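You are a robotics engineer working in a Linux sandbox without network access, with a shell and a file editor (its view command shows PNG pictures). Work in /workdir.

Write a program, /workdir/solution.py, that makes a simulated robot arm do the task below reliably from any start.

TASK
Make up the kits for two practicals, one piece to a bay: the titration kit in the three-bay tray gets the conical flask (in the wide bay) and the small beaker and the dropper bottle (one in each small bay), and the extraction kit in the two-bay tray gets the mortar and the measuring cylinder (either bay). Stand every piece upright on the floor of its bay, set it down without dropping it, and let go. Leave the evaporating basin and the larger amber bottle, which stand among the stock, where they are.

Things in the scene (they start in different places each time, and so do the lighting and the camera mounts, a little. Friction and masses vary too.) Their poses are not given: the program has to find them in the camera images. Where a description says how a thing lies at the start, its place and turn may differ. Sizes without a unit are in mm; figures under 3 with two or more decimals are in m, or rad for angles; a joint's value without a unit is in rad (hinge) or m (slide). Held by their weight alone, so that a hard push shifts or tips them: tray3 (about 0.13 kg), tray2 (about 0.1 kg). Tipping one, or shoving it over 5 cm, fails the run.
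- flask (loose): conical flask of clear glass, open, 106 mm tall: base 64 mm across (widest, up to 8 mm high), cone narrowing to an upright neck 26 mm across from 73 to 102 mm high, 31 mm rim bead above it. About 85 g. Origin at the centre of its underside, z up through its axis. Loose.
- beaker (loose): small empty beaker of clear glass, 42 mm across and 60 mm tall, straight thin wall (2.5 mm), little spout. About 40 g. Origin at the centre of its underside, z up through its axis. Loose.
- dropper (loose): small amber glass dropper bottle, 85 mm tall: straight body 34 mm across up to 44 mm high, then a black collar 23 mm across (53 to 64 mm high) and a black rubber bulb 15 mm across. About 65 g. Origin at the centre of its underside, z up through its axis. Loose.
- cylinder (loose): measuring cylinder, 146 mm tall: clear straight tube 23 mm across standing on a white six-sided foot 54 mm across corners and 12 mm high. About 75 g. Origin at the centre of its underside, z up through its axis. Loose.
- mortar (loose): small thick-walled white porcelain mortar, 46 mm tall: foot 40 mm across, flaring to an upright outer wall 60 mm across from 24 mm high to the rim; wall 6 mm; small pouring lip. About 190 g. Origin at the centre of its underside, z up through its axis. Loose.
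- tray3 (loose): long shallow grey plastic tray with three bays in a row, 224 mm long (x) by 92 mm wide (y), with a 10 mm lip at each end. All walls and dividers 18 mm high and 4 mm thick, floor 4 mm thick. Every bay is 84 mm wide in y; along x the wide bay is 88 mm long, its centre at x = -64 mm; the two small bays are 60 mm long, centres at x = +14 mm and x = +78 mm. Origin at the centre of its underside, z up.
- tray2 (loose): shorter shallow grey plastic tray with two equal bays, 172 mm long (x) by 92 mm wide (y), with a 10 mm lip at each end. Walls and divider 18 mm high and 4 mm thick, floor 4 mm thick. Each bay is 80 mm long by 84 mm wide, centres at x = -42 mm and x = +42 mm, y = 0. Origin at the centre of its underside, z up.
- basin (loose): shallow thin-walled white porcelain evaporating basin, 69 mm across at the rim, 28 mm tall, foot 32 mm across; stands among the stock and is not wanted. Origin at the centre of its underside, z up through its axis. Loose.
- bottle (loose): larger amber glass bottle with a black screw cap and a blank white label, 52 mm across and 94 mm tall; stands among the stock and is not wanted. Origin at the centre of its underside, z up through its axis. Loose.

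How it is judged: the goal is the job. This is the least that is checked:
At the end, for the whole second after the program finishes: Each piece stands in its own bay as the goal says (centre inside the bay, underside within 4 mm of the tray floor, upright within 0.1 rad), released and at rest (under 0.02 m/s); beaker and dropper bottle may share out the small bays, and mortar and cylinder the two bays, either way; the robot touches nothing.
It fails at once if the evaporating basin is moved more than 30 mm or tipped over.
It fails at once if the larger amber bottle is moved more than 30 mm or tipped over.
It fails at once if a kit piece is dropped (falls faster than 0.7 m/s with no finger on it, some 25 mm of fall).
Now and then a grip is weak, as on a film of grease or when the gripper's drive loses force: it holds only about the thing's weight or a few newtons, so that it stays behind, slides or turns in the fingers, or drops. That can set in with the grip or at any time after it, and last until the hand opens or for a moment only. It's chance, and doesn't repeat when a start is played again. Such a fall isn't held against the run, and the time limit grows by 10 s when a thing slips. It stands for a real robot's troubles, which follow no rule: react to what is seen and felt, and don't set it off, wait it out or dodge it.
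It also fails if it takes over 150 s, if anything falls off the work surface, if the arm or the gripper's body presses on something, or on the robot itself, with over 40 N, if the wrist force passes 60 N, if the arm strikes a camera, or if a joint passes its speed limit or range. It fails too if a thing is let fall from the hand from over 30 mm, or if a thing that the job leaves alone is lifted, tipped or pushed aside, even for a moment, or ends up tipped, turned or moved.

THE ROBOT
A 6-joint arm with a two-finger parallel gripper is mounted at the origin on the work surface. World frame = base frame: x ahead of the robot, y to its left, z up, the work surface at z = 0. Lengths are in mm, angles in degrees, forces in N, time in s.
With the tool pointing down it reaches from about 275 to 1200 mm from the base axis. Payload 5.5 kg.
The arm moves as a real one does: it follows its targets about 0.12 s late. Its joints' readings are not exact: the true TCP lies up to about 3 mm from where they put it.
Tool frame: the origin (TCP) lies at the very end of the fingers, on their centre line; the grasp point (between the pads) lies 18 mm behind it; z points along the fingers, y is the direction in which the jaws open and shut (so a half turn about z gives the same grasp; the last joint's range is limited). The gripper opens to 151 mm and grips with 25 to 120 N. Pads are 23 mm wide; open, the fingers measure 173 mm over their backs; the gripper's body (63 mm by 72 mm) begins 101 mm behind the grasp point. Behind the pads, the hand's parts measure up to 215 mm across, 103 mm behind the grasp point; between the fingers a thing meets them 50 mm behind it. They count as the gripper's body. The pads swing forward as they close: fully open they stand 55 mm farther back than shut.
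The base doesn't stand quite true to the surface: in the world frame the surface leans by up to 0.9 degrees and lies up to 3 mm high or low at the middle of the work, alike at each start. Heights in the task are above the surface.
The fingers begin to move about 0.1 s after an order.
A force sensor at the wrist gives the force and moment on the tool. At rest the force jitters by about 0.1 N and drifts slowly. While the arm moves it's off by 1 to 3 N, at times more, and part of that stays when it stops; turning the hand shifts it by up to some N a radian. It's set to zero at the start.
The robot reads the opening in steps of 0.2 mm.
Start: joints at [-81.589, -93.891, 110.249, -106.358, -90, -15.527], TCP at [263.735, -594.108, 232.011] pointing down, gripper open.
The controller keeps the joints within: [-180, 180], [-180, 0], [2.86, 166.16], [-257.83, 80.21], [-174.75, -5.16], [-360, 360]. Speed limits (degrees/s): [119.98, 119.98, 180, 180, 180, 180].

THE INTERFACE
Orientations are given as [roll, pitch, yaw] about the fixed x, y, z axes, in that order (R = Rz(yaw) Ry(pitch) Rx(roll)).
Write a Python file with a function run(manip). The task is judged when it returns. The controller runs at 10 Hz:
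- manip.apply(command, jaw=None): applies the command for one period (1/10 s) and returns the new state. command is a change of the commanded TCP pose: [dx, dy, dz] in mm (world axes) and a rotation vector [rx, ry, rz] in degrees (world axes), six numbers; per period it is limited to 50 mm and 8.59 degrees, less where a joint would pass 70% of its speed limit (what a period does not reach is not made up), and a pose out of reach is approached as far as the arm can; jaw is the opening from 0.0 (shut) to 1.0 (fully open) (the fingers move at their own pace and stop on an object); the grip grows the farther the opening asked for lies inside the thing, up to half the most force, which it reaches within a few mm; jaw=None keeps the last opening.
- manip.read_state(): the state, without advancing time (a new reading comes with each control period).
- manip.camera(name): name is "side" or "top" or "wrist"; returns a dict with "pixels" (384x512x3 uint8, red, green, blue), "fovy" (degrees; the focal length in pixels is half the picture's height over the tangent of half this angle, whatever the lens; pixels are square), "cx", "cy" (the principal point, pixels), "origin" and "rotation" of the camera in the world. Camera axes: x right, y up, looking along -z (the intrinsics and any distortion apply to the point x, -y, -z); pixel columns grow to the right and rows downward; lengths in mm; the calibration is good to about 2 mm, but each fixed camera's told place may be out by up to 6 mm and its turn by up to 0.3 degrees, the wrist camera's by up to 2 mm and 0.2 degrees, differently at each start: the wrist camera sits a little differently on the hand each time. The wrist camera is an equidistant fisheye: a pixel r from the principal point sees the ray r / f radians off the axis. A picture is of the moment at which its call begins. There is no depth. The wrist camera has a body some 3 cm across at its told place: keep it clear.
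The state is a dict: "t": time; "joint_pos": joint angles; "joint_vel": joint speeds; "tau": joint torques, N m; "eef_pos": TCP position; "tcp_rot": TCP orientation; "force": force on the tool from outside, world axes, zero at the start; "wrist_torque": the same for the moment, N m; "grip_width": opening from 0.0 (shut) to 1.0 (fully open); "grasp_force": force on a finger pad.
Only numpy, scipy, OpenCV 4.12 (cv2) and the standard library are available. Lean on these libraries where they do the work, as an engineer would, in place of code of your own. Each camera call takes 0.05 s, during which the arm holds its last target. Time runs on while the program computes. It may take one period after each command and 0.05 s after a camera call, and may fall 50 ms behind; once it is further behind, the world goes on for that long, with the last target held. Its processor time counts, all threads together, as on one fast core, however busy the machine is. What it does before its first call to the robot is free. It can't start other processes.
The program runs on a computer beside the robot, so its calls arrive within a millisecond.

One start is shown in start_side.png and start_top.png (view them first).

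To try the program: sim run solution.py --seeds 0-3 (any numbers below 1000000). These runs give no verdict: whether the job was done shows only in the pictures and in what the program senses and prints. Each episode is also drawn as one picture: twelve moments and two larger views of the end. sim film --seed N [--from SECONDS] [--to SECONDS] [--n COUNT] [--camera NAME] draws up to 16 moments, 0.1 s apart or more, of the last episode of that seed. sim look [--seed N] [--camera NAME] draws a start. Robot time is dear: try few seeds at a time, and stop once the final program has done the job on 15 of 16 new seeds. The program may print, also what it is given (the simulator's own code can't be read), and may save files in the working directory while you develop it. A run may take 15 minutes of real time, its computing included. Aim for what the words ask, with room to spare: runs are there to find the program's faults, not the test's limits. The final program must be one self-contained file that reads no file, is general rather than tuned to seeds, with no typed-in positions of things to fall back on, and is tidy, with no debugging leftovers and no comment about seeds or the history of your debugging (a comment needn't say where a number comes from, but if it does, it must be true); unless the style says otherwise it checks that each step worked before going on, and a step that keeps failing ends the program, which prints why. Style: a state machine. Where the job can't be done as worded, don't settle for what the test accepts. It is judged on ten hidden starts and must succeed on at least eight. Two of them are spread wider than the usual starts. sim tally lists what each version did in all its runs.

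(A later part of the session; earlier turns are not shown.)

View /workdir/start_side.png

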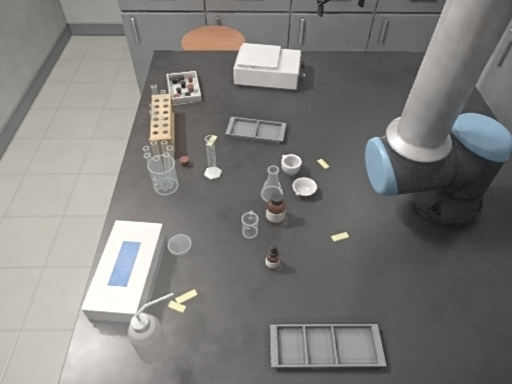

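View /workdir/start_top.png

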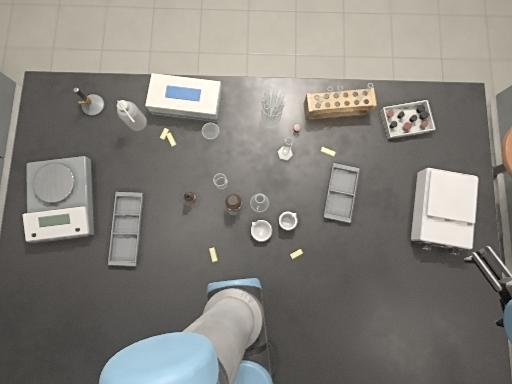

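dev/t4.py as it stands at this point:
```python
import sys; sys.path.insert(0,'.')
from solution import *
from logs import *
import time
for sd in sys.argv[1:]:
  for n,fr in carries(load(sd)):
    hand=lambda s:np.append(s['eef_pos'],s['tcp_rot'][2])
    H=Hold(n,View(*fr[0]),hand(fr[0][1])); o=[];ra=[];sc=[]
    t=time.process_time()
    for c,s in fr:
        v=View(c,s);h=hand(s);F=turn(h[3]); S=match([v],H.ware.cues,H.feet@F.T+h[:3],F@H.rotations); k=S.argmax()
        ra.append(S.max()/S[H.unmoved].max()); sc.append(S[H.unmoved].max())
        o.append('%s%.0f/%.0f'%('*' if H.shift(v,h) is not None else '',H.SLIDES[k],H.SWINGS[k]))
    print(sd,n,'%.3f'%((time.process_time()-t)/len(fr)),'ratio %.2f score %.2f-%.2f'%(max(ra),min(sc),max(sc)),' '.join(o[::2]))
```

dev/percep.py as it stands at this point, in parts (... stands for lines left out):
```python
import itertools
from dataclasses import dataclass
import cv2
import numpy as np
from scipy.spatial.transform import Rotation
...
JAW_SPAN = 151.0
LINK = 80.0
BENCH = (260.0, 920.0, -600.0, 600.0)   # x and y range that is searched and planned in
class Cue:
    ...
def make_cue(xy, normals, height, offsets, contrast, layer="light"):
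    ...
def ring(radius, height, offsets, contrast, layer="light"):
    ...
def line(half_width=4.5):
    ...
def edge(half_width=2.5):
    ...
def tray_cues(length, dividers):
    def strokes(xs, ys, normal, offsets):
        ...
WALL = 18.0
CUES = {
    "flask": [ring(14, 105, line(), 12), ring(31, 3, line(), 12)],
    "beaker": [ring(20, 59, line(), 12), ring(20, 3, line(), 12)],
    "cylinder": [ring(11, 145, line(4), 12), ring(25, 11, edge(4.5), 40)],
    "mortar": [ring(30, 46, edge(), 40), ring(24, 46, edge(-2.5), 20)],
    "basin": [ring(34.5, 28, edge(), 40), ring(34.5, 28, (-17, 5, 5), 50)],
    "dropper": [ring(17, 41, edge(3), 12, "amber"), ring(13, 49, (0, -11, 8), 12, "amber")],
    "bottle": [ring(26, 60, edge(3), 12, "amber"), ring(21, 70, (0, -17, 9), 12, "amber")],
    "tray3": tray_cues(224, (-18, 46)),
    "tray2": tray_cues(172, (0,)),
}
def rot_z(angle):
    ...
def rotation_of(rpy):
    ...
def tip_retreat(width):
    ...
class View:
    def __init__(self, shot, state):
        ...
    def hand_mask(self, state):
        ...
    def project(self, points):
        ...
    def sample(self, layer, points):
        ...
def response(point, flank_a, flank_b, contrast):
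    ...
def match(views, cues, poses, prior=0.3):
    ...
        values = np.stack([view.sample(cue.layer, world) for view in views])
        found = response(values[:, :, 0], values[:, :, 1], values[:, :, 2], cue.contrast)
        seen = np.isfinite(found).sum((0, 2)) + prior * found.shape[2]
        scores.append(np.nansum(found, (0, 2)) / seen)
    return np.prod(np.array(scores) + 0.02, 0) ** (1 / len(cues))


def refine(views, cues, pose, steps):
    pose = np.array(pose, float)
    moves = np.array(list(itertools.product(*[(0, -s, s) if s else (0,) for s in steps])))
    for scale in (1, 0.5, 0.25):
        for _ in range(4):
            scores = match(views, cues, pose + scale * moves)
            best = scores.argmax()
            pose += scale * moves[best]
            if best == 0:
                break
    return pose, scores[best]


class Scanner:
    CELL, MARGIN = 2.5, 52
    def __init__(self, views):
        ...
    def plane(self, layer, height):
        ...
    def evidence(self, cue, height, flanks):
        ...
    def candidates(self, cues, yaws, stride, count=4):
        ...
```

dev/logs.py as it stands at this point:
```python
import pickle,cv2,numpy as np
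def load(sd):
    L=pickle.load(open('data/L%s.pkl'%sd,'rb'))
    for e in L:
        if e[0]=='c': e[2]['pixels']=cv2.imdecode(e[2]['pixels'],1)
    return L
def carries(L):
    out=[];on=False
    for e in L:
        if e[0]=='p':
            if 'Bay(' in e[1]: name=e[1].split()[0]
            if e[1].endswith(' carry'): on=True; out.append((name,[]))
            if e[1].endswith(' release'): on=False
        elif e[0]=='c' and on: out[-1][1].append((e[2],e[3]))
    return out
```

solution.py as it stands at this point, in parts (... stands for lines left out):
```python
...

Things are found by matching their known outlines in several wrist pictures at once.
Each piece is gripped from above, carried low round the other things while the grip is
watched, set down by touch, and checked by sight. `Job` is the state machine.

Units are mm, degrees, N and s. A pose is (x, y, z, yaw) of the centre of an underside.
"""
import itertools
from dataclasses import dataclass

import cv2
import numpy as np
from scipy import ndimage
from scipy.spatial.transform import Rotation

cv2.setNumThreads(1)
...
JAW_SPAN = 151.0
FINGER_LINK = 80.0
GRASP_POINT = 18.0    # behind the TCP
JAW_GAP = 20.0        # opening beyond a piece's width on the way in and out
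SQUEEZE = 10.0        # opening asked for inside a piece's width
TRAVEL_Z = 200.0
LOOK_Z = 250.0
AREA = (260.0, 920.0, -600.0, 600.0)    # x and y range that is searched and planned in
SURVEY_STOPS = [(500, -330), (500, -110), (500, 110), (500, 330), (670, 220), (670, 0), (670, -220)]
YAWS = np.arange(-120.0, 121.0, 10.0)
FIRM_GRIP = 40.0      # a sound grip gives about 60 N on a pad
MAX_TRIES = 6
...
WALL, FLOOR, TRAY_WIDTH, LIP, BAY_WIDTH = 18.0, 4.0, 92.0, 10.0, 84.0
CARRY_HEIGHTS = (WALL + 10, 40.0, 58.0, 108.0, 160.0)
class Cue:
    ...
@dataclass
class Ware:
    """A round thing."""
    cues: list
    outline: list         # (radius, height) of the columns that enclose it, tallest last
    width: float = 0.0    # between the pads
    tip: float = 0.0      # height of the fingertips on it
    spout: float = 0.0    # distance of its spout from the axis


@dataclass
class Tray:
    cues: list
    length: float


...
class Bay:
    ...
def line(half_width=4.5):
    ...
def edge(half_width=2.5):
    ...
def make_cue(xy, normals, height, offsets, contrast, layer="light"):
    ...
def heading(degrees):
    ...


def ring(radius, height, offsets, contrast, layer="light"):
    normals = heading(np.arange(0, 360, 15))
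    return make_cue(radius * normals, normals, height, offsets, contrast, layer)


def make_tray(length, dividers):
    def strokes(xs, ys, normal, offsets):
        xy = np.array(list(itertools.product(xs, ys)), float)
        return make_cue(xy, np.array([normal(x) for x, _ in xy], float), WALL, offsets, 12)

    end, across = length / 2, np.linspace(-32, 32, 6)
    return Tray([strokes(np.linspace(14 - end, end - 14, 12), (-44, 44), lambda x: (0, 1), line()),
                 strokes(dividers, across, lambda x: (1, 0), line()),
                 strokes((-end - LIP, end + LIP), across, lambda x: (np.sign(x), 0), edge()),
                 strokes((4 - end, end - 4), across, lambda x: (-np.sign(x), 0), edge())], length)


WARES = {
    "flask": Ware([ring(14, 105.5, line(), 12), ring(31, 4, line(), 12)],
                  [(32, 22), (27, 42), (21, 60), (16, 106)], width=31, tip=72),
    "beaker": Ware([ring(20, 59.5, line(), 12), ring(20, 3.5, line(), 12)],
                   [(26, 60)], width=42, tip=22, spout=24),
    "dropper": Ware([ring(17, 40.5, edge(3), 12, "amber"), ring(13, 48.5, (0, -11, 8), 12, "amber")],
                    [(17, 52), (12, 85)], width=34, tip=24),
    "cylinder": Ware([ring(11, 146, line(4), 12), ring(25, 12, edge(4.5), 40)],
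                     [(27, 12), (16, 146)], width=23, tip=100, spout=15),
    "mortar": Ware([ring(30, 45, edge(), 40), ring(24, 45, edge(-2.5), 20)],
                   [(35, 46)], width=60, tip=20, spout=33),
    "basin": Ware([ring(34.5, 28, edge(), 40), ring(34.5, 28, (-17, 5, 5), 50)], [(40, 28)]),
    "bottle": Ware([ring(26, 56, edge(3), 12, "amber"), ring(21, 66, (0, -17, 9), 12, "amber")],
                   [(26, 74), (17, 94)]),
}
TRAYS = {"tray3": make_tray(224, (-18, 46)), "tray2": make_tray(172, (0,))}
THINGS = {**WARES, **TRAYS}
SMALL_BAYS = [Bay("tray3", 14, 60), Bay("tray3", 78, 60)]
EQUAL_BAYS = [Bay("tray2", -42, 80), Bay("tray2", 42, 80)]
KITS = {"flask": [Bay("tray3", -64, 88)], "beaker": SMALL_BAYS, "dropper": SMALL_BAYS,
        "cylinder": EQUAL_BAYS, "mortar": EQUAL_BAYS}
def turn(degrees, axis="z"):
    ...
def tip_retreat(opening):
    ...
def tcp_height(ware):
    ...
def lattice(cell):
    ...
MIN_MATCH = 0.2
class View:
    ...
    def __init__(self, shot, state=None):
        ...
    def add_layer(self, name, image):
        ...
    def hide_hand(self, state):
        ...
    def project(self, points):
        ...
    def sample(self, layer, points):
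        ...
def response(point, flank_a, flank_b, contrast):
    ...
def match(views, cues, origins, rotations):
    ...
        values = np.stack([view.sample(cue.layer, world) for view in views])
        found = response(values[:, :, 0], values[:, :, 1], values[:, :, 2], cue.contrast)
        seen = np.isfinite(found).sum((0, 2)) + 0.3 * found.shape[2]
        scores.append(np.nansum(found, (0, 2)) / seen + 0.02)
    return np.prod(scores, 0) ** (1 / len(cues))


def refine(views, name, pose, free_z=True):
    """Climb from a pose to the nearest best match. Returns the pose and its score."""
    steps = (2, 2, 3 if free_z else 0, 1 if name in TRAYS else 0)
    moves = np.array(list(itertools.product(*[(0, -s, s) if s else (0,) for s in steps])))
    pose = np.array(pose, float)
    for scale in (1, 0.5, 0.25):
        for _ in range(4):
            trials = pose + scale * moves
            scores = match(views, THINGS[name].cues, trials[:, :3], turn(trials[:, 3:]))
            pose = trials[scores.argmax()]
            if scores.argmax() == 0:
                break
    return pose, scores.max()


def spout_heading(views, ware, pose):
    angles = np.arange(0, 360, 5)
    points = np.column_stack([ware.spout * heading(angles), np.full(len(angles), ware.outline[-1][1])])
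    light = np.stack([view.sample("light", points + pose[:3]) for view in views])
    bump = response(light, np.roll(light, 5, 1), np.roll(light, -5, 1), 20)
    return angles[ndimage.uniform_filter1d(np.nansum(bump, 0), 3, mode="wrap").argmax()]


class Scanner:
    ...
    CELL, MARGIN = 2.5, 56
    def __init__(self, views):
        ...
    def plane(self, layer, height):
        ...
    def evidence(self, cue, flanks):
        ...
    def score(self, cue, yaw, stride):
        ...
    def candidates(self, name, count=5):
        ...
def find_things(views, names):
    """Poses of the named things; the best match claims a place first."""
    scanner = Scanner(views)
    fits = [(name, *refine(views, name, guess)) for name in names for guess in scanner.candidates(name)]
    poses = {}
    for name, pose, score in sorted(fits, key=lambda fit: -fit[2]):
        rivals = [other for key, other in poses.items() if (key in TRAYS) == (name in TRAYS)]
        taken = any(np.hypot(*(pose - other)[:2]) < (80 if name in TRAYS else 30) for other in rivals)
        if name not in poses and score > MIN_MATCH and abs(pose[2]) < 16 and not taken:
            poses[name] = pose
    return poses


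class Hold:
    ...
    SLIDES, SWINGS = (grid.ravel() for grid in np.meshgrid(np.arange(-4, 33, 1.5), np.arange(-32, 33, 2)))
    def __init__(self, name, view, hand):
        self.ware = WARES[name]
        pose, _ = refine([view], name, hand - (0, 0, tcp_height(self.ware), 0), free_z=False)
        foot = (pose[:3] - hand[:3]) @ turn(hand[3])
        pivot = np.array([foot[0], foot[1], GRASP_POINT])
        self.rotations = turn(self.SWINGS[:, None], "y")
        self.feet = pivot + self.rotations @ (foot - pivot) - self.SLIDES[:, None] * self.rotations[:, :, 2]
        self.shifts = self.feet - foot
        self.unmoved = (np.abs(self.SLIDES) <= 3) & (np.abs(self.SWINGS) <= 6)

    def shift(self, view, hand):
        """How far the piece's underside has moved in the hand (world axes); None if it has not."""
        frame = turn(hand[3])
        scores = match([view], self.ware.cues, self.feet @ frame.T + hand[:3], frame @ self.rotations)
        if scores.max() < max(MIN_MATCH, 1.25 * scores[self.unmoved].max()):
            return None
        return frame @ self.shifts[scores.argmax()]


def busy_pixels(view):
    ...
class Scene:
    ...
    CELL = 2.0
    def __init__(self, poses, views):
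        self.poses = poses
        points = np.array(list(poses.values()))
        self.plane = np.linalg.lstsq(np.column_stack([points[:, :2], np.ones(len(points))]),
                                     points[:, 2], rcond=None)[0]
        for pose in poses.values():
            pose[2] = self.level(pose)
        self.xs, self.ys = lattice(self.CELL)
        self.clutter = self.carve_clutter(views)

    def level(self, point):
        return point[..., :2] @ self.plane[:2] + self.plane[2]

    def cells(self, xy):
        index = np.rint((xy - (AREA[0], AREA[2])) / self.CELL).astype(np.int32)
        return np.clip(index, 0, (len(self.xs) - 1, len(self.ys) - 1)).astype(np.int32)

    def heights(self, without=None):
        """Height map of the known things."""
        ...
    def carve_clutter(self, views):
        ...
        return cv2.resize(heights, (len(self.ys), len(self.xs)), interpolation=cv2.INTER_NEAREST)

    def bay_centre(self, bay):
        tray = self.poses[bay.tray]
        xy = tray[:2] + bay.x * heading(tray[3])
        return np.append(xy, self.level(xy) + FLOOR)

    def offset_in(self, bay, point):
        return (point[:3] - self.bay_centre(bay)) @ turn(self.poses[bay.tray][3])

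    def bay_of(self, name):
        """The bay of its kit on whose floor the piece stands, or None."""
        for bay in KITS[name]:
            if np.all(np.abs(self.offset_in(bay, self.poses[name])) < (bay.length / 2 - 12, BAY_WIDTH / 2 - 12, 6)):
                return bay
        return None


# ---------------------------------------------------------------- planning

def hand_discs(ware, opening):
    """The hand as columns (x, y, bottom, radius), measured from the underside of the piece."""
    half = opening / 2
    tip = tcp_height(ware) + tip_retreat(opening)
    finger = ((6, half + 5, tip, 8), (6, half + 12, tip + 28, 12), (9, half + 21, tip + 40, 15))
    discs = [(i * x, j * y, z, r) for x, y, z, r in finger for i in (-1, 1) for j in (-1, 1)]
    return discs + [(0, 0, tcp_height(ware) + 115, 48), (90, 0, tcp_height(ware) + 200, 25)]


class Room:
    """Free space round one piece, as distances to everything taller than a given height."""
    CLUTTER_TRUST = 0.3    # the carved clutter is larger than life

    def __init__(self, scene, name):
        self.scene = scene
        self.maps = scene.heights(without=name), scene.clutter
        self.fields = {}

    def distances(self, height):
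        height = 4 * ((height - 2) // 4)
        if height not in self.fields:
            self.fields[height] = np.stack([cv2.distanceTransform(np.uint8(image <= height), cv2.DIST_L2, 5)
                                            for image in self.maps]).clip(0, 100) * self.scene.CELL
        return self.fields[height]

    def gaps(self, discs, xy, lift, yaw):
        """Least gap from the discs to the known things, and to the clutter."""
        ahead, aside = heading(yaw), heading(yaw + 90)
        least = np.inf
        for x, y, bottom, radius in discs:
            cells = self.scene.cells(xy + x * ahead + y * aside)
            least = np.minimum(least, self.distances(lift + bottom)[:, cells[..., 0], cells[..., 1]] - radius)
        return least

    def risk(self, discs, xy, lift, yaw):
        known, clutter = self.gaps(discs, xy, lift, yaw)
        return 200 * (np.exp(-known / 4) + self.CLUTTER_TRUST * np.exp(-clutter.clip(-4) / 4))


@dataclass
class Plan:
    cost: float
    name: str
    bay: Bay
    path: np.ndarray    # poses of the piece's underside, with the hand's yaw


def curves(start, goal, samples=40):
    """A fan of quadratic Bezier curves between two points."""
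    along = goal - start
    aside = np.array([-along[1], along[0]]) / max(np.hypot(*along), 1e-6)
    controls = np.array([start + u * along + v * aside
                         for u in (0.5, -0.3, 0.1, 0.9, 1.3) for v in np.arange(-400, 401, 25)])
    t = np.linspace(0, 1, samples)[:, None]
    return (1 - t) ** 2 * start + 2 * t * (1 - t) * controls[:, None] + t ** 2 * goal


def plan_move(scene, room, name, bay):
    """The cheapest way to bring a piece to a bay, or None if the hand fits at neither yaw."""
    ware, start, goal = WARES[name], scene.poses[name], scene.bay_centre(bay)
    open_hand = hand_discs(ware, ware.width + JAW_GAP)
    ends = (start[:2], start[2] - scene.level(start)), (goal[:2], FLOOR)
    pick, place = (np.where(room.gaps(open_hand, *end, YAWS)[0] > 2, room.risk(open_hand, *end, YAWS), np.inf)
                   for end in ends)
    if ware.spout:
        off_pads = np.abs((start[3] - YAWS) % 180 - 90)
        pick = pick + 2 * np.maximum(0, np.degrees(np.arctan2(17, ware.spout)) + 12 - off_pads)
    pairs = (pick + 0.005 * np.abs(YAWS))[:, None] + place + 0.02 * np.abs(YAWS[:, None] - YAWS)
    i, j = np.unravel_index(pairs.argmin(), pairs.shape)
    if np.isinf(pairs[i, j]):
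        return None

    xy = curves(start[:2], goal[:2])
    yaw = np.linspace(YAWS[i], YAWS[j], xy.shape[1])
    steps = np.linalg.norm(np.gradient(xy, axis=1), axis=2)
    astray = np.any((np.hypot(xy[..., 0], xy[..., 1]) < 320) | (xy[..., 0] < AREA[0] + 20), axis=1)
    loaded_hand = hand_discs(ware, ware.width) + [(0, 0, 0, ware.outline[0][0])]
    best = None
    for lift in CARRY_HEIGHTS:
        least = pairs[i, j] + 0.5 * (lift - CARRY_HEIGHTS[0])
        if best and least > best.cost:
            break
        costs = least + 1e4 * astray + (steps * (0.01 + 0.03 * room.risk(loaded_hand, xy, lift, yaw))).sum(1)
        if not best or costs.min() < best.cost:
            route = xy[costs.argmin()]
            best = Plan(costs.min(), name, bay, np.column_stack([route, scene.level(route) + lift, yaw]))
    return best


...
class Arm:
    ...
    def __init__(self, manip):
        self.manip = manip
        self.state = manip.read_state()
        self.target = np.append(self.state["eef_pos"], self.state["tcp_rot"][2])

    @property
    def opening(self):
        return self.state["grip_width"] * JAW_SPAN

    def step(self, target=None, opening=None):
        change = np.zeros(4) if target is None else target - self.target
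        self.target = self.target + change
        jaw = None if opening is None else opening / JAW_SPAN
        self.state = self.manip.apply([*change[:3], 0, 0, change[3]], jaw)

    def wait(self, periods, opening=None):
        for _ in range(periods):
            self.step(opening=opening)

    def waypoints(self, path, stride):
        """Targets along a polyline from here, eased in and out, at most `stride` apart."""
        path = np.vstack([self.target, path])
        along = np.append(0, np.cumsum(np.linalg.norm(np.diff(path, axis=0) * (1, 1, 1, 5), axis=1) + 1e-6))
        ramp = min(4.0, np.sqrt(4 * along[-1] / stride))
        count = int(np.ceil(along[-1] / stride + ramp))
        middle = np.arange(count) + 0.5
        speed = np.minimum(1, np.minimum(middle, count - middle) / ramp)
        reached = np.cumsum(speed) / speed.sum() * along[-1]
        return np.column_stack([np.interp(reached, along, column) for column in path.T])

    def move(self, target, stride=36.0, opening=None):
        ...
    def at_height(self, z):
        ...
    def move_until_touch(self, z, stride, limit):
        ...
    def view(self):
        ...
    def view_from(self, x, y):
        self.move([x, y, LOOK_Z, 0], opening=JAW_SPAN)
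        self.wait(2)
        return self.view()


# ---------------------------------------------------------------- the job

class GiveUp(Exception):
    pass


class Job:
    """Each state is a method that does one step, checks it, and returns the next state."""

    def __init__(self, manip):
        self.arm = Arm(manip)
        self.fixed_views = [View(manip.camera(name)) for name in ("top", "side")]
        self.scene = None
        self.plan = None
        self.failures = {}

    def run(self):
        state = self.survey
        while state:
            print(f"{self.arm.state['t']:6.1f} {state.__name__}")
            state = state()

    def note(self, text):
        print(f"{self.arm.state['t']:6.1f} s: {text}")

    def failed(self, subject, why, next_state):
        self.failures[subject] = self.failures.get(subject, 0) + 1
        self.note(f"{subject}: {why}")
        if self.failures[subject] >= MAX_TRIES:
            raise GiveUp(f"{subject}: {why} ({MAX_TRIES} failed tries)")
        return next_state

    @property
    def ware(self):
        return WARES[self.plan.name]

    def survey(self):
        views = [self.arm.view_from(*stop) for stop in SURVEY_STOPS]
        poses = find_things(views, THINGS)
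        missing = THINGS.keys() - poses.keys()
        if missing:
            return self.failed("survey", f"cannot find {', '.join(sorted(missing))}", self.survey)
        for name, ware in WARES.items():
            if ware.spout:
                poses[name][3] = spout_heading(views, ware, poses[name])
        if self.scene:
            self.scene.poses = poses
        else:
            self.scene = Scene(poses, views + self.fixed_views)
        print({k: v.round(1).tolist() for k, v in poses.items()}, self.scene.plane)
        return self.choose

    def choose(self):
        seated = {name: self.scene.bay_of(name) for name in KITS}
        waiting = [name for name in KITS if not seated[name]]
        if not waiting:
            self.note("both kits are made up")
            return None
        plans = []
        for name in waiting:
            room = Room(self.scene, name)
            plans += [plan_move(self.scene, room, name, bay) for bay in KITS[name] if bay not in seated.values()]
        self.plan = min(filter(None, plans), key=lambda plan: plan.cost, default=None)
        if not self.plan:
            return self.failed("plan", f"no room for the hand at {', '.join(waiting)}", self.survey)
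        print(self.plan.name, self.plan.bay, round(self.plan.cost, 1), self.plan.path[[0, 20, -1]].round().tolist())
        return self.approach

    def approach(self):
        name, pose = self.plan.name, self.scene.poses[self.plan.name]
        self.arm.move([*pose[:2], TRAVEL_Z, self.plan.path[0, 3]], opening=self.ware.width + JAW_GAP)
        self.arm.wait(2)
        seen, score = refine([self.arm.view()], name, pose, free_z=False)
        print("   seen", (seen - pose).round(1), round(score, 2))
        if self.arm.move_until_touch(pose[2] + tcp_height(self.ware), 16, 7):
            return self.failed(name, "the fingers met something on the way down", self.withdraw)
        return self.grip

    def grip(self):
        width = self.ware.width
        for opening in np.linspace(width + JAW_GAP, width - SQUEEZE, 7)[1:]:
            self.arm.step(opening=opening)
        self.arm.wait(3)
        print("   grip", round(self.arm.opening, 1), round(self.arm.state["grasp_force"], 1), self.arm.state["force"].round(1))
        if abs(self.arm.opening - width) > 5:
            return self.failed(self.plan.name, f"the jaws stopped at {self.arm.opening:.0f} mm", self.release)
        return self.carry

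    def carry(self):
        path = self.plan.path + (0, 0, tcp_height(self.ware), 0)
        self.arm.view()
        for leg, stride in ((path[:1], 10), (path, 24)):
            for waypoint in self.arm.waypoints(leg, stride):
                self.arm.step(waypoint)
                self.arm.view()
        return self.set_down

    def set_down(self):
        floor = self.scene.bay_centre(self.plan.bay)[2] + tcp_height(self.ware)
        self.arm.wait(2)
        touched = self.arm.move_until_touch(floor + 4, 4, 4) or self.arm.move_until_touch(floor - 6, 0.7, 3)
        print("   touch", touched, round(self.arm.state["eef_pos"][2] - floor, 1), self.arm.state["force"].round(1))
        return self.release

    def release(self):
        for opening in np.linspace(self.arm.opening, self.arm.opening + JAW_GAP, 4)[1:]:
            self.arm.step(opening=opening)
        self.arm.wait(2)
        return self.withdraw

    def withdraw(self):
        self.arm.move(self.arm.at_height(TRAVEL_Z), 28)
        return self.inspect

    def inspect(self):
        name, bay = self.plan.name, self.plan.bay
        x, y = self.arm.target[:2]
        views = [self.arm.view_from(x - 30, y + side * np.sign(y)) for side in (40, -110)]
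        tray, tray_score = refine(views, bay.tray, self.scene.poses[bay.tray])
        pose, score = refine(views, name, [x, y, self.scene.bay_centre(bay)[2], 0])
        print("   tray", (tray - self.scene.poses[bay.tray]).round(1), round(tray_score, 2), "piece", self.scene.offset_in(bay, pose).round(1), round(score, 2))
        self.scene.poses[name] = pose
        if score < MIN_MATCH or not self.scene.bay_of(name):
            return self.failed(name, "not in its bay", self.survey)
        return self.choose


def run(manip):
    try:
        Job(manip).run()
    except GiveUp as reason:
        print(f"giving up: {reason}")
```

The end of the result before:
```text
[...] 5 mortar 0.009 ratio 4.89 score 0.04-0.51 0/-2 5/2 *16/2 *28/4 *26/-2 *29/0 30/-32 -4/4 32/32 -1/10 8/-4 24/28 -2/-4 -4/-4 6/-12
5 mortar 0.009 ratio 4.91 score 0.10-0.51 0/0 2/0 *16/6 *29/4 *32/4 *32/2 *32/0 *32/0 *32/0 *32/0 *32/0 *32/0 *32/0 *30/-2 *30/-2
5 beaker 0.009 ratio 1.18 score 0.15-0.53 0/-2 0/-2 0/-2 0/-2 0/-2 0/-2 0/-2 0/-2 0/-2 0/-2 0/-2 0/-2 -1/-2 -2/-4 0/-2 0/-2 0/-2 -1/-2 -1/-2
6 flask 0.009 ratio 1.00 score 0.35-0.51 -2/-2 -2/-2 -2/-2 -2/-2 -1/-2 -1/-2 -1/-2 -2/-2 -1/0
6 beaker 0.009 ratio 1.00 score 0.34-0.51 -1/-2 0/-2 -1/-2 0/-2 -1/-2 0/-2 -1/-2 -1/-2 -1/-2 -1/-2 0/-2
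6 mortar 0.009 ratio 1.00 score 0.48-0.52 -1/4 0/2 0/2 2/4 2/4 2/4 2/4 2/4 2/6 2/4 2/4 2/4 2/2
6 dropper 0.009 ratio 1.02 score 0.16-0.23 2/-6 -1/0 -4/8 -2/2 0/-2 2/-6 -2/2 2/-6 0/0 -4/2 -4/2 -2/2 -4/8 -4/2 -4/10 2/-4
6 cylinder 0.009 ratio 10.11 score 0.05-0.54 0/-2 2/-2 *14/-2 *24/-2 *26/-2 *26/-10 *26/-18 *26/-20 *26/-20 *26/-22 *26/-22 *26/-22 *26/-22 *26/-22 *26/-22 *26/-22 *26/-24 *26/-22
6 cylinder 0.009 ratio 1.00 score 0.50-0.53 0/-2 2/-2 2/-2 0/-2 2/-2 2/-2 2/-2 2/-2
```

```bash
cd /workdir; cat > dev/t5.py <<'E'
import sys; sys.path.insert(0,'.')
from solution import *
from logs import *
np.set_printoptions(linewidth=200)
hs=np.arange(-4,70,3.);print(hs.astype(int))
for sd in (3,4,5,6):
  for n,fr in carries(load(sd)):
    if n!='dropper': continue
    c,s=fr[0];v=View(c,s);F=turn(s['tcp_rot'][2])
    r=np.interp(hs,[44,53],[17,11.5])
    P=np.column_stack([r,0*hs,hs-tcp_height(WARES[n])])@F.T+s['eef_pos']
    print(v.sample('light',P).astype(int));print(v.sample('amber',P).astype(int))
E
python3 dev/t5.py
```

```text
[-4 -1  2  5  8 11 14 17 20 23 26 29 32 35 38 41 44 47 50 53 56 59 62 65 68]
[109 104  99  97 104 134 182 215 227 227 227 227 229 236 227 160  91  85 105 101 106  96  68  69  98]
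[ 4  5  8 11 11  9  5  3  2  1  0  0  1  3  5 10 23 33 28 25 20 13  7  5  2]
[ 83  79  79  82  86  94 109 122 130 133 136 139 144 150 134  96  77  71  87  94  78  51  41  40  40]
[ 4  5  7  9 10  9  7  6  5  4  3  3  4  5  7 12 18 26 24 17 18 19 11  7  4]
[100  98  94  86  80  79  86  98 106 110 112 115 119 120 102  70  54  49  55  77  63  34  27  30  39]
[ 1  2  4  6  8  9  8  7  7  6  5  5  5  6  8 14 20 26 27 16 14 16 11  7  4]
[ 87  85  88  92  95 102 114 122 126 128 130 131 138 151 142 105  80  78  83  92  81  53  44  45  53]
[ 6  9 11 13 11  9  6  4  2  1  1  2  3  5  8 13 19 32 31 25 21 20 13  7  4]
```

```bash
cd /workdir; python3 - <<'E'
s=open('solution.py').read()
def rep(a,b):
    global s
    assert s.count(a)==1,a
    s=s.replace(a,b)
rep("""    spout: float = 0.0    # distance of its spout from the axis
""","""    spout: float = 0.0    # distance of its spout from the axis
    held_cues: list = None    # to use instead of `cues` while it is between the fingers
""")
rep('''def make_tray(''','''def band(levels, contrast, layer="light"):
    """A cue on the side of a held piece that faces the camera; `levels` are (radius, height)."""
    normals = heading(np.arange(-50, 51, 10))
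    points = [np.column_stack([radius * normals, np.full(len(normals), height)]) for radius, height in levels]
    return Cue(layer, contrast, np.array(points, np.float32))


def make_tray(''')
rep("[(17, 52), (12, 85)], width=34, tip=24),","""[(17, 52), (12, 85)], width=34, tip=24,
                    held_cues=[band([(17, 35), (17, 43), (17, 43)], 30),
                               band([(16, 46), (17, 35), (11.5, 62)], 12, "amber")]),""")
rep('''        self.ware = WARES[name]
        pose, _ = refine([view], name, hand - (0, 0, tcp_height(self.ware), 0), free_z=False)
        foot = (pose[:3] - hand[:3]) @ turn(hand[3])
''','''        ware = WARES[name]
        self.cues = ware.held_cues or ware.cues
        pose, _ = refine([view], self.cues, hand - (0, 0, tcp_height(ware), 0), (2, 2, 0, 0))
        foot = (pose[:3] - hand[:3]) @ turn(hand[3])
''')
rep("match([view], self.ware.cues,","match([view], self.cues,")
rep('''def refine(views, name, pose, free_z=True):
    """Climb from a pose to the nearest best match. Returns the pose and its score."""
    steps = (2, 2, 3 if free_z else 0, 1 if name in TRAYS else 0)
''','''def refine(views, cues, pose, steps):
    """Climb from a pose to the nearest best match. Returns the pose and its score."""
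''')
rep("match(views, THINGS[name].cues, trials","match(views, cues, trials")
rep('''def spout_heading(views, ware, pose):
    angles''','''def locate(views, name, guess):
    """Pose and score of a thing near a guess. The yaw of a round thing is where its spout points."""
    thing = THINGS[name]
    pose, score = refine(views, thing.cues, guess, (2, 2, 3, 1 if name in TRAYS else 0))
    if name in WARES and thing.spout:
        pose[3] = spout_heading(views, thing, pose)
    return pose, score


def spout_heading(views, ware, pose):
    angles''')
rep("(name, *refine(views, name, guess))","(name, *locate(views, name, guess))")
rep('''        self.poses = poses
        points = np''','''        points = np''')
rep('''        for pose in poses.values():
            pose[2] = self.level(pose)
''','''        self.poses = {}
        self.update(poses)
''')
rep('''    def cells(self, xy):''','''    def update(self, poses):
        """Take in new poses, each at the height of its support unless it is seen well above that."""
        self.poses.update(poses)
        for name, pose in poses.items():
            on_tray = name in WARES and any(self.covers(tray, pose) for tray in TRAYS)
            support = self.level(pose) + FLOOR * on_tray
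            if not on_tray or pose[2] < support + 8:
                pose[2] = support

    def covers(self, tray, point):
        offset = (point[:3] - self.poses[tray][:3]) @ turn(self.poses[tray][3])
        return abs(offset[0]) < TRAYS[tray].length / 2 and abs(offset[1]) < TRAY_WIDTH / 2

    def cells(self, xy):''')
a=s.index("    def offset_in"); b=s.index("# ---------------------------------------------------------------- planning")
s=s[:a]+'''    def bay_of(self, name):
        """The bay of its kit on whose floor the piece stands, or None."""
        for bay in KITS[name]:
            offset = (self.poses[name][:3] - self.bay_centre(bay)) @ turn(self.poses[bay.tray][3])
            if np.all(np.abs(offset) < (bay.length / 2 - 13, BAY_WIDTH / 2 - 13, 1)):
                return bay
        return None


'''+s[b:]
rep('''        pick = pick + 2 * np.maximum(0, np.degrees(np.arctan2(17, ware.spout)) + 12 - off_pads)
''','''        pick = pick + np.interp(off_pads, (0, 30, 50, 65, 90), (150, 60, 10, 1, 0))
''')
rep("or None if the hand fits at neither yaw","or None if the hand has no room")
rep('''    loaded_hand = hand_discs(ware, ware.width) + [(0, 0, 0, ware.outline[0][0])]
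''','''    loaded_hand = hand_discs(ware, ware.width) + foot_disc(ware)
    tray_gaps = room.tray_gaps(xy) - ware.outline[0][0]
''')
rep("(steps * (0.01 + 0.03 * room.risk(loaded_hand, xy, lift, yaw))).sum(1)","(steps * toll).sum(1)")
rep('''        costs = least +''','''        toll = 0.01 + 0.04 * (tray_gaps < 0) + 0.03 * room.risk(loaded_hand, xy, lift, yaw)
        costs = least +''')
rep("tray_gaps = room.tray_gaps(xy) - ware.outline[0][0]","over_things = room.gaps(foot_disc(ware), xy, FLOOR + 2, yaw)[0] < 0")
rep("0.04 * (tray_gaps < 0)","0.04 * over_things")
rep('''class Room:''','''def foot_disc(ware):
    return [(0, 0, 0, ware.outline[0][0])]


class Room:''')
rep("height = 4 * ((height - 2) // 4)","height = max(0, 4 * ((height - 2) // 4))")
rep("room.gaps(foot_disc(ware), xy, FLOOR + 2, yaw)","room.gaps(foot_disc(ware), xy, 0, yaw)")
rep('''    path: np.ndarray    # poses of the piece's underside, with the hand's yaw
''','''    path: np.ndarray       # places of the piece's underside, with the hand's yaw
    refuges: np.ndarray    # indices of the places where it could be set down
''')
rep('''            best = Plan(costs.min(), name, bay, np.column_stack([route, scene.level(route) + lift, yaw]))
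''','''            free = room.gaps(open_hand + foot_disc(ware), route, 0, yaw).min(0) > 6
            free[[0, -1]] = True
            path = np.column_stack([route, scene.level(route) + lift, yaw])
            best = Plan(costs.min(), name, bay, path, np.flatnonzero(free))
''')
rep("def curves(start, goal, samples=40)","def curves(start, goal, samples=50)")
rep('''    def step(self, target''','''    @property
    def pose(self):
        return np.append(self.state["eef_pos"], self.state["tcp_rot"][2])

    def step(self, target''')
rep('''self.target = np.append(self.state["eef_pos"], self.state["tcp_rot"][2])''',"self.target = self.pose")
a=s.index("class Job:"); b=s.index("def run(manip):")
s=s[:a]+'''class Job:
    """Each state is a method that does one step, checks it, and returns the next state.

    survey -> choose -> approach -> grip -> carry -> set_down -> release -> withdraw -> inspect -> choose ...
    A weak grip leads to regrip, trouble on the way to rescue, and a piece that is not seen to survey.
    """

    def __init__(self, manip):
        self.arm = Arm(manip)
        self.fixed_views = [View(manip.camera(name)) for name in ("top", "side")]
        self.scene = None
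        self.plan = None
        self.hold = None
        self.spot = None    # where the piece in hand is to stand
        self.failures = Counter()

    def run(self):
        state = self.survey
        while state:
            state = state()

    def note(self, text):
        print(f"{self.arm.state['t']:6.1f} s  {text}")

    def failed(self, subject, why, next_state):
        self.note(f"{subject}: {why}")
        self.failures[subject] += 1
        if self.failures[subject] >= MAX_TRIES:
            self.note(f"{subject}: no more tries")
        return next_state

    @property
    def ware(self):
        return WARES[self.plan.name]

    def survey(self):
        views = [self.arm.view_from(*stop) for stop in SURVEY_STOPS]
        poses = find_things(views, THINGS)
        missing = THINGS.keys() - poses.keys()
        if missing:
            return self.retry("survey", f"cannot find {', '.join(sorted(missing))} standing", self.survey)
        if self.scene:
            self.scene.update(poses)
        else:
            self.scene = Scene(poses, views + self.fixed_views)
        return self.choose

    def choose(self):
        seated = {name: self.scene.bay_of(name) for name in KITS}
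        waiting = [name for name in KITS if not seated[name]]
        if not waiting:
            self.note("both kits are made up")
            return None
        plans = []
        for name in waiting:
            room = Room(self.scene, name)
            plans += [plan_move(self.scene, room, name, bay) for bay in KITS[name] if bay not in seated.values()]
        self.plan = min(filter(None, plans), key=lambda plan: plan.cost, default=None)
        if not self.plan:
            return self.retry("survey", f"no room for the hand at {', '.join(waiting)}", self.survey)
        self.note(f"{self.plan.name} goes to {self.plan.bay}")
        return self.approach

    def approach(self):
        self.spot = self.scene.poses[self.plan.name][:3]
        self.arm.move([*self.spot[:2], TRAVEL_Z, self.plan.path[0, 3]], opening=self.ware.width + JAW_GAP)
        self.arm.wait(2)
        grip_z = self.spot[2] + tcp_height(self.ware)
        top_z = self.spot[2] + self.ware.outline[-1][1]
        if self.arm.move_until_touch(top_z + 12, 24, 7) or self.arm.move_until_touch(grip_z, 6, 6):
            return self.retry(self.plan.name, "the fingers met something on the way down", self.withdraw)
        return self.grip

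    def grip(self):
        width = self.ware.width
        self.arm.ease_jaws(width - SQUEEZE)
        self.arm.wait(3)
        if abs(self.arm.opening - width) > 6:
            return self.retry(self.plan.name, f"the jaws stopped at {self.arm.opening:.0f} mm", self.release)
        if self.arm.state["grasp_force"] < FIRM_GRIP:
            return self.retry(self.plan.name, "the grip is weak", self.regrip)
        self.hold = Hold(self.plan.name, self.arm.view(), self.arm.pose)
        return self.carry

    def regrip(self):
        self.arm.ease_jaws(self.ware.width + JAW_GAP / 2)
        self.arm.wait(2)
        return self.grip

    def carry(self):
        path = self.plan.path + (0, 0, tcp_height(self.ware), 0)
        usual_force = None
        for leg, stride in ((path[:1], 10), (path, 22)):
            for waypoint in self.arm.waypoints(leg, stride):
                self.arm.step(waypoint)
                trouble = self.trouble(usual_force)
                if trouble:
                    return self.retry(self.plan.name, trouble, self.rescue)
            usual_force = self.arm.state["force"]
        self.spot = self.scene.bay_centre(self.plan.bay)
        return self.set_down

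    def trouble(self, usual_force):
        state = self.arm.state
        if state["grasp_force"] < FIRM_GRIP:
            return "the grip weakened"
        if usual_force is not None and np.linalg.norm(state["force"] - usual_force) > 9:
            return "something pushed on the hand"
        if self.hold.shift(self.arm.view(), self.arm.pose) is not None:
            return "it moved in the fingers"
        return None

    def rescue(self):
        """Go on or back along the path to the nearest place where the piece can stand."""
        path = self.plan.path + (0, 0, tcp_height(self.ware), 0)
        here = np.linalg.norm(path[:, :2] - self.arm.target[:2], axis=1).argmin()
        distances = np.linalg.norm(path[self.plan.refuges, :2] - self.arm.pose[:2], axis=1)
        refuge = self.plan.refuges[distances.argmin()]
        if refuge == len(path) - 1:
            self.spot = self.scene.bay_centre(self.plan.bay)
        elif refuge > 0:
            self.spot = np.append(path[refuge, :2], self.scene.level(path[refuge]))
        if refuge != here:
            self.arm.move(path[np.linspace(here, refuge, abs(refuge - here) + 1, dtype=int)[1:]], 14)
        return self.set_down

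    def set_down(self):
        self.arm.wait(1)
        if self.arm.state["grasp_force"] < 1:
            return self.release
        shift = self.hold.shift(self.arm.view(), self.arm.pose)
        if shift is not None and self.scene.covers(self.plan.bay.tray, self.spot):
            self.arm.move([*(self.spot - shift)[:2], *self.arm.target[2:]], 8)
            self.arm.wait(1)
        floor_z = self.spot[2] + tcp_height(self.ware)
        stride = 4 if shift is None else 2
        if not (self.arm.move_until_touch(floor_z + 4, stride, 4) or self.arm.move_until_touch(floor_z - 5, 0.7, 3)):
            self.note(f"{self.plan.name}: set down without a clear touch")
        return self.release

    def release(self):
        self.arm.ease_jaws(max(self.arm.opening, self.ware.width) + JAW_GAP)
        self.arm.wait(2)
        return self.withdraw

    def withdraw(self):
        self.arm.move(self.arm.at_height(TRAVEL_Z), 28)
        return self.inspect

    def inspect(self):
        """Look again at the piece and at everything near it."""
        name, (x, y) = self.plan.name, self.spot[:2]
        views = [self.arm.view_from(max(x - 30, 330), y + side * np.copysign(1, y)) for side in (40, -110)]
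        near = [key for key, pose in self.scene.poses.items()
                if key != name and np.hypot(*(pose[:2] - (x, y))) < (150 if key in TRAYS else 100)]
        fits = {key: locate(views, key, self.scene.poses[key]) for key in near}
        fits[name] = locate(views, name, [*self.spot, 0])
        for key, (pose, score) in fits.items():
            if score < MIN_MATCH or abs(pose[2] - self.scene.level(pose)) > 12:
                self.note(f"{key} is not seen where it should be")
                return self.survey
        self.scene.update({key: pose for key, (pose, _) in fits.items()})
        self.note(f"{name} stands {'in' if self.scene.bay_of(name) else 'outside'} its bay")
        return self.choose


'''+s[b:]
a=s.index("    def failed("); b=s.index("    @property\n    def ware")
s=s[:a]+'''    def retry(self, subject, why, next_state):
        self.note(f"{subject}: {why}")
        self.failures[subject] += 1
        return next_state

'''+s[b:]
rep('''        while state:
            state = state()
''','''        while state:
            state = state()
            if state in (self.survey, self.choose, self.regrip):
                for subject, count in self.failures.items():
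                    if count >= MAX_TRIES:
                        self.note(f"giving up: {subject} failed {count} times, for the reasons above")
                        return
''')
rep('''class GiveUp(Exception):
    pass


''','')
rep('''    try:
        Job(manip).run()
    except GiveUp as reason:
        print(f"giving up: {reason}")
''','''    Job(manip).run()
''')
rep("import itertools\n","import itertools\nfrom collections import Counter\n")
rep('''    def waypoints(self''','''    def ease_jaws(self, opening):
        count = int(np.ceil(abs(opening - self.opening) / 5))
        for step in np.linspace(self.opening, opening, count + 1)[1:]:
            self.step(opening=step)

    def waypoints(self''')
open('solution.py','w').write(s)

w=open('dev/wrap.py').read()
w=w.replace("    tag=",'''    def tr(f):
        import functools
        @functools.wraps(f)
        def g(self):
            log.append(('p','%.1f %s'%(self.arm.state['t'],f.__name__)))
            n=f.__name__
            if n=='release': pr('      release dz %.1f'%(self.arm.pose[2]-self.spot[2]-tcp_height(self.ware)),self.arm.state['force'].round(1),'gf %.0f'%self.arm.state['grasp_force'])
            r=f(self)
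            if n=='survey' and self.scene: log.append(('p',str({k:v.round(1).tolist() for k,v in self.scene.poses.items()})))
            if n=='choose' and r==self.approach: log.append(('p','%s Bay( '%self.plan.name)); pr('      cost %.0f lift %.0f'%(self.plan.cost,self.plan.path[0,2]-self.scene.level(self.plan.path[0])),self.plan.path[[0,-1]].round().tolist())
            if n=='inspect': pr('      off',(self.scene.poses[self.plan.name][:3]-self.spot).round(1),'bay',((self.scene.poses[self.plan.name][:3]-self.scene.bay_centre(self.plan.bay))@turn(self.scene.poses[self.plan.bay.tray][3])).round(1),' '.join('%.2f'%x for x in SC[-5:]))
            if n=='withdraw': SC.clear()
            return r
        return g
    SC=[]; _loc=locate
    def loc(*a):
        r=_loc(*a); SC.append(r[1]); return r
    globals()['locate']=loc
    for n in 'survey choose approach grip regrip carry rescue set_down release withdraw inspect'.split(): setattr(Job,n,tr(getattr(Job,n)))
    tag=''')
open('dev/wrap.py','w').write(w)
l=open('dev/logs.py').read().replace("if 'Bay(' in e[1]: name","if 'Bay(' in e[1] and 'goes' not in e[1]: name")
open('dev/logs.py','w').write(l)
E
sed -i 's/H.ware.cues/H.cues/' dev/t4.py; OMP_NUM_THREADS=1 python3 dev/t4.py 3 4 5 6 | grep dropper
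sed -i '/for n,w in WARES.items():/{N;/spout_heading/d}' dev/t3.py; OMP_NUM_THREADS=1 python3 dev/t3.py
```

View /workdir/pics/a.png

```text
3 dropper 0.007 ratio 1.04 score 0.47-0.57 4/-12 6/-22 6/-22 6/-22 6/-22 6/-22 6/-22 6/-22 6/-22 6/-22 6/-22 6/-22 5/-14 4/-14 5/-14 5/-30
4 dropper 0.007 ratio 1.13 score 0.40-0.47 4/-14 4/-14 4/-18 5/-26 4/-20 4/-20 5/-26 4/-20 4/-20 5/-26 4/-18 4/-18 5/-30 5/-30 5/-32
5 dropper 0.007 ratio 1.23 score 0.25-0.44 4/-14 4/-12 5/-30 4/-16 4/-22 4/-22 4/-24 4/-22 5/-30 4/-20 4/-22 5/-30 4/-18 6/-32 4/-22
6 dropper 0.007 ratio 1.17 score 0.31-0.50 4/-18 4/-18 4/-18 4/-18 4/-18 5/-30 5/-32 5/-32 4/-18 5/-32 4/-24 4/-24 4/-24 5/-32 5/-30 5/-32
data/h.pkl 9 1.6 0.3 1.4 ['mortar 5 h28 y-80>-80', 'flask 5 h28 y0>0', 'cylinder 6 h28 y0>0', 'dropper 6 h28 y0>0', 'beaker 7 h28 y-50>0']
data/w00.pkl 9 1.6 0.4 1.3 ['mortar 5 h28 y60>60', 'cylinder 6 h28 y10>10', 'beaker 7 h28 y50>80', 'flask 11 h28 y-70>-70', 'dropper 61 h28 y-10>-10']
data/w01.pkl 9 1.6 0.4 1.4 ['dropper 5 h28 y0>0', 'mortar 6 h28 y80>80', 'flask 7 h28 y20>20', 'beaker 11 h28 y90>30', 'cylinder 23 h40 y-60>-60']
data/w02.pkl 9 1.5 0.4 1.7 ['beaker 7 h28 y0>0', 'cylinder 16 h28 y-90>-90', 'dropper 17 h40 y0>0', 'flask 17 h40 y0>0', 'mortar 19 h28 y0>0']
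data/w03.pkl 9 1.8 0.4 1.4 ['flask 5 h28 y0>0', 'beaker 5 h28 y-30>-30', 'cylinder 6 h28 y-50>-50', 'dropper 9 h28 y-10>0', 'mortar 9 h28 y70>50']
data/w04.pkl 9 1.9 0.4 1.7 ['flask 5 h28 y0>0', 'cylinder 5 h28 y30>30', 'dropper 6 h28 y80>80', 'beaker 15 h28 y-90>-20', 'mortar 18 h40 y80>30']
data/w05.pkl 9 1.7 0.4 1.9 ['flask 5 h28 y0>0', 'cylinder 6 h28 y0>0', 'beaker 16 h40 y70>70', 'mortar 34 h40 y-20>120', 'dropper 215 h108 y60>-10']
data/w06.pkl 9 1.9 0.4 1.8 ['dropper 5 h28 y-10>-10', 'cylinder 7 h28 y-50>-50', 'flask 7 h28 y0>0', 'beaker 10 h28 y-20>-20', 'mortar 13 h28 y-30>40']
data/w07.pkl 9 1.9 0.4 1.6 ['dropper 5 h28 y20>20', 'cylinder 8 h28 y20>20', 'mortar 10 h28 y-20>-20', 'flask 10 h28 y0>0', 'beaker 21 h40 y-20>-20']
data/w08.pkl 9 1.9 0.4 1.5 ['cylinder 6 h28 y30>30', 'beaker 7 h28 y-60>-60', 'flask 9 h28 y0>0', 'dropper 15 h28 y40>20', 'mortar 9 h28 y20>20']
data/w09.pkl 9 1.8 0.4 1.8 ['cylinder 5 h28 y10>10', 'flask 7 h28 y0>0', 'beaker 14 h28 y70>20', 'dropper 26 h40 y0>0', 'mortar 27 h40 y30>30']
```

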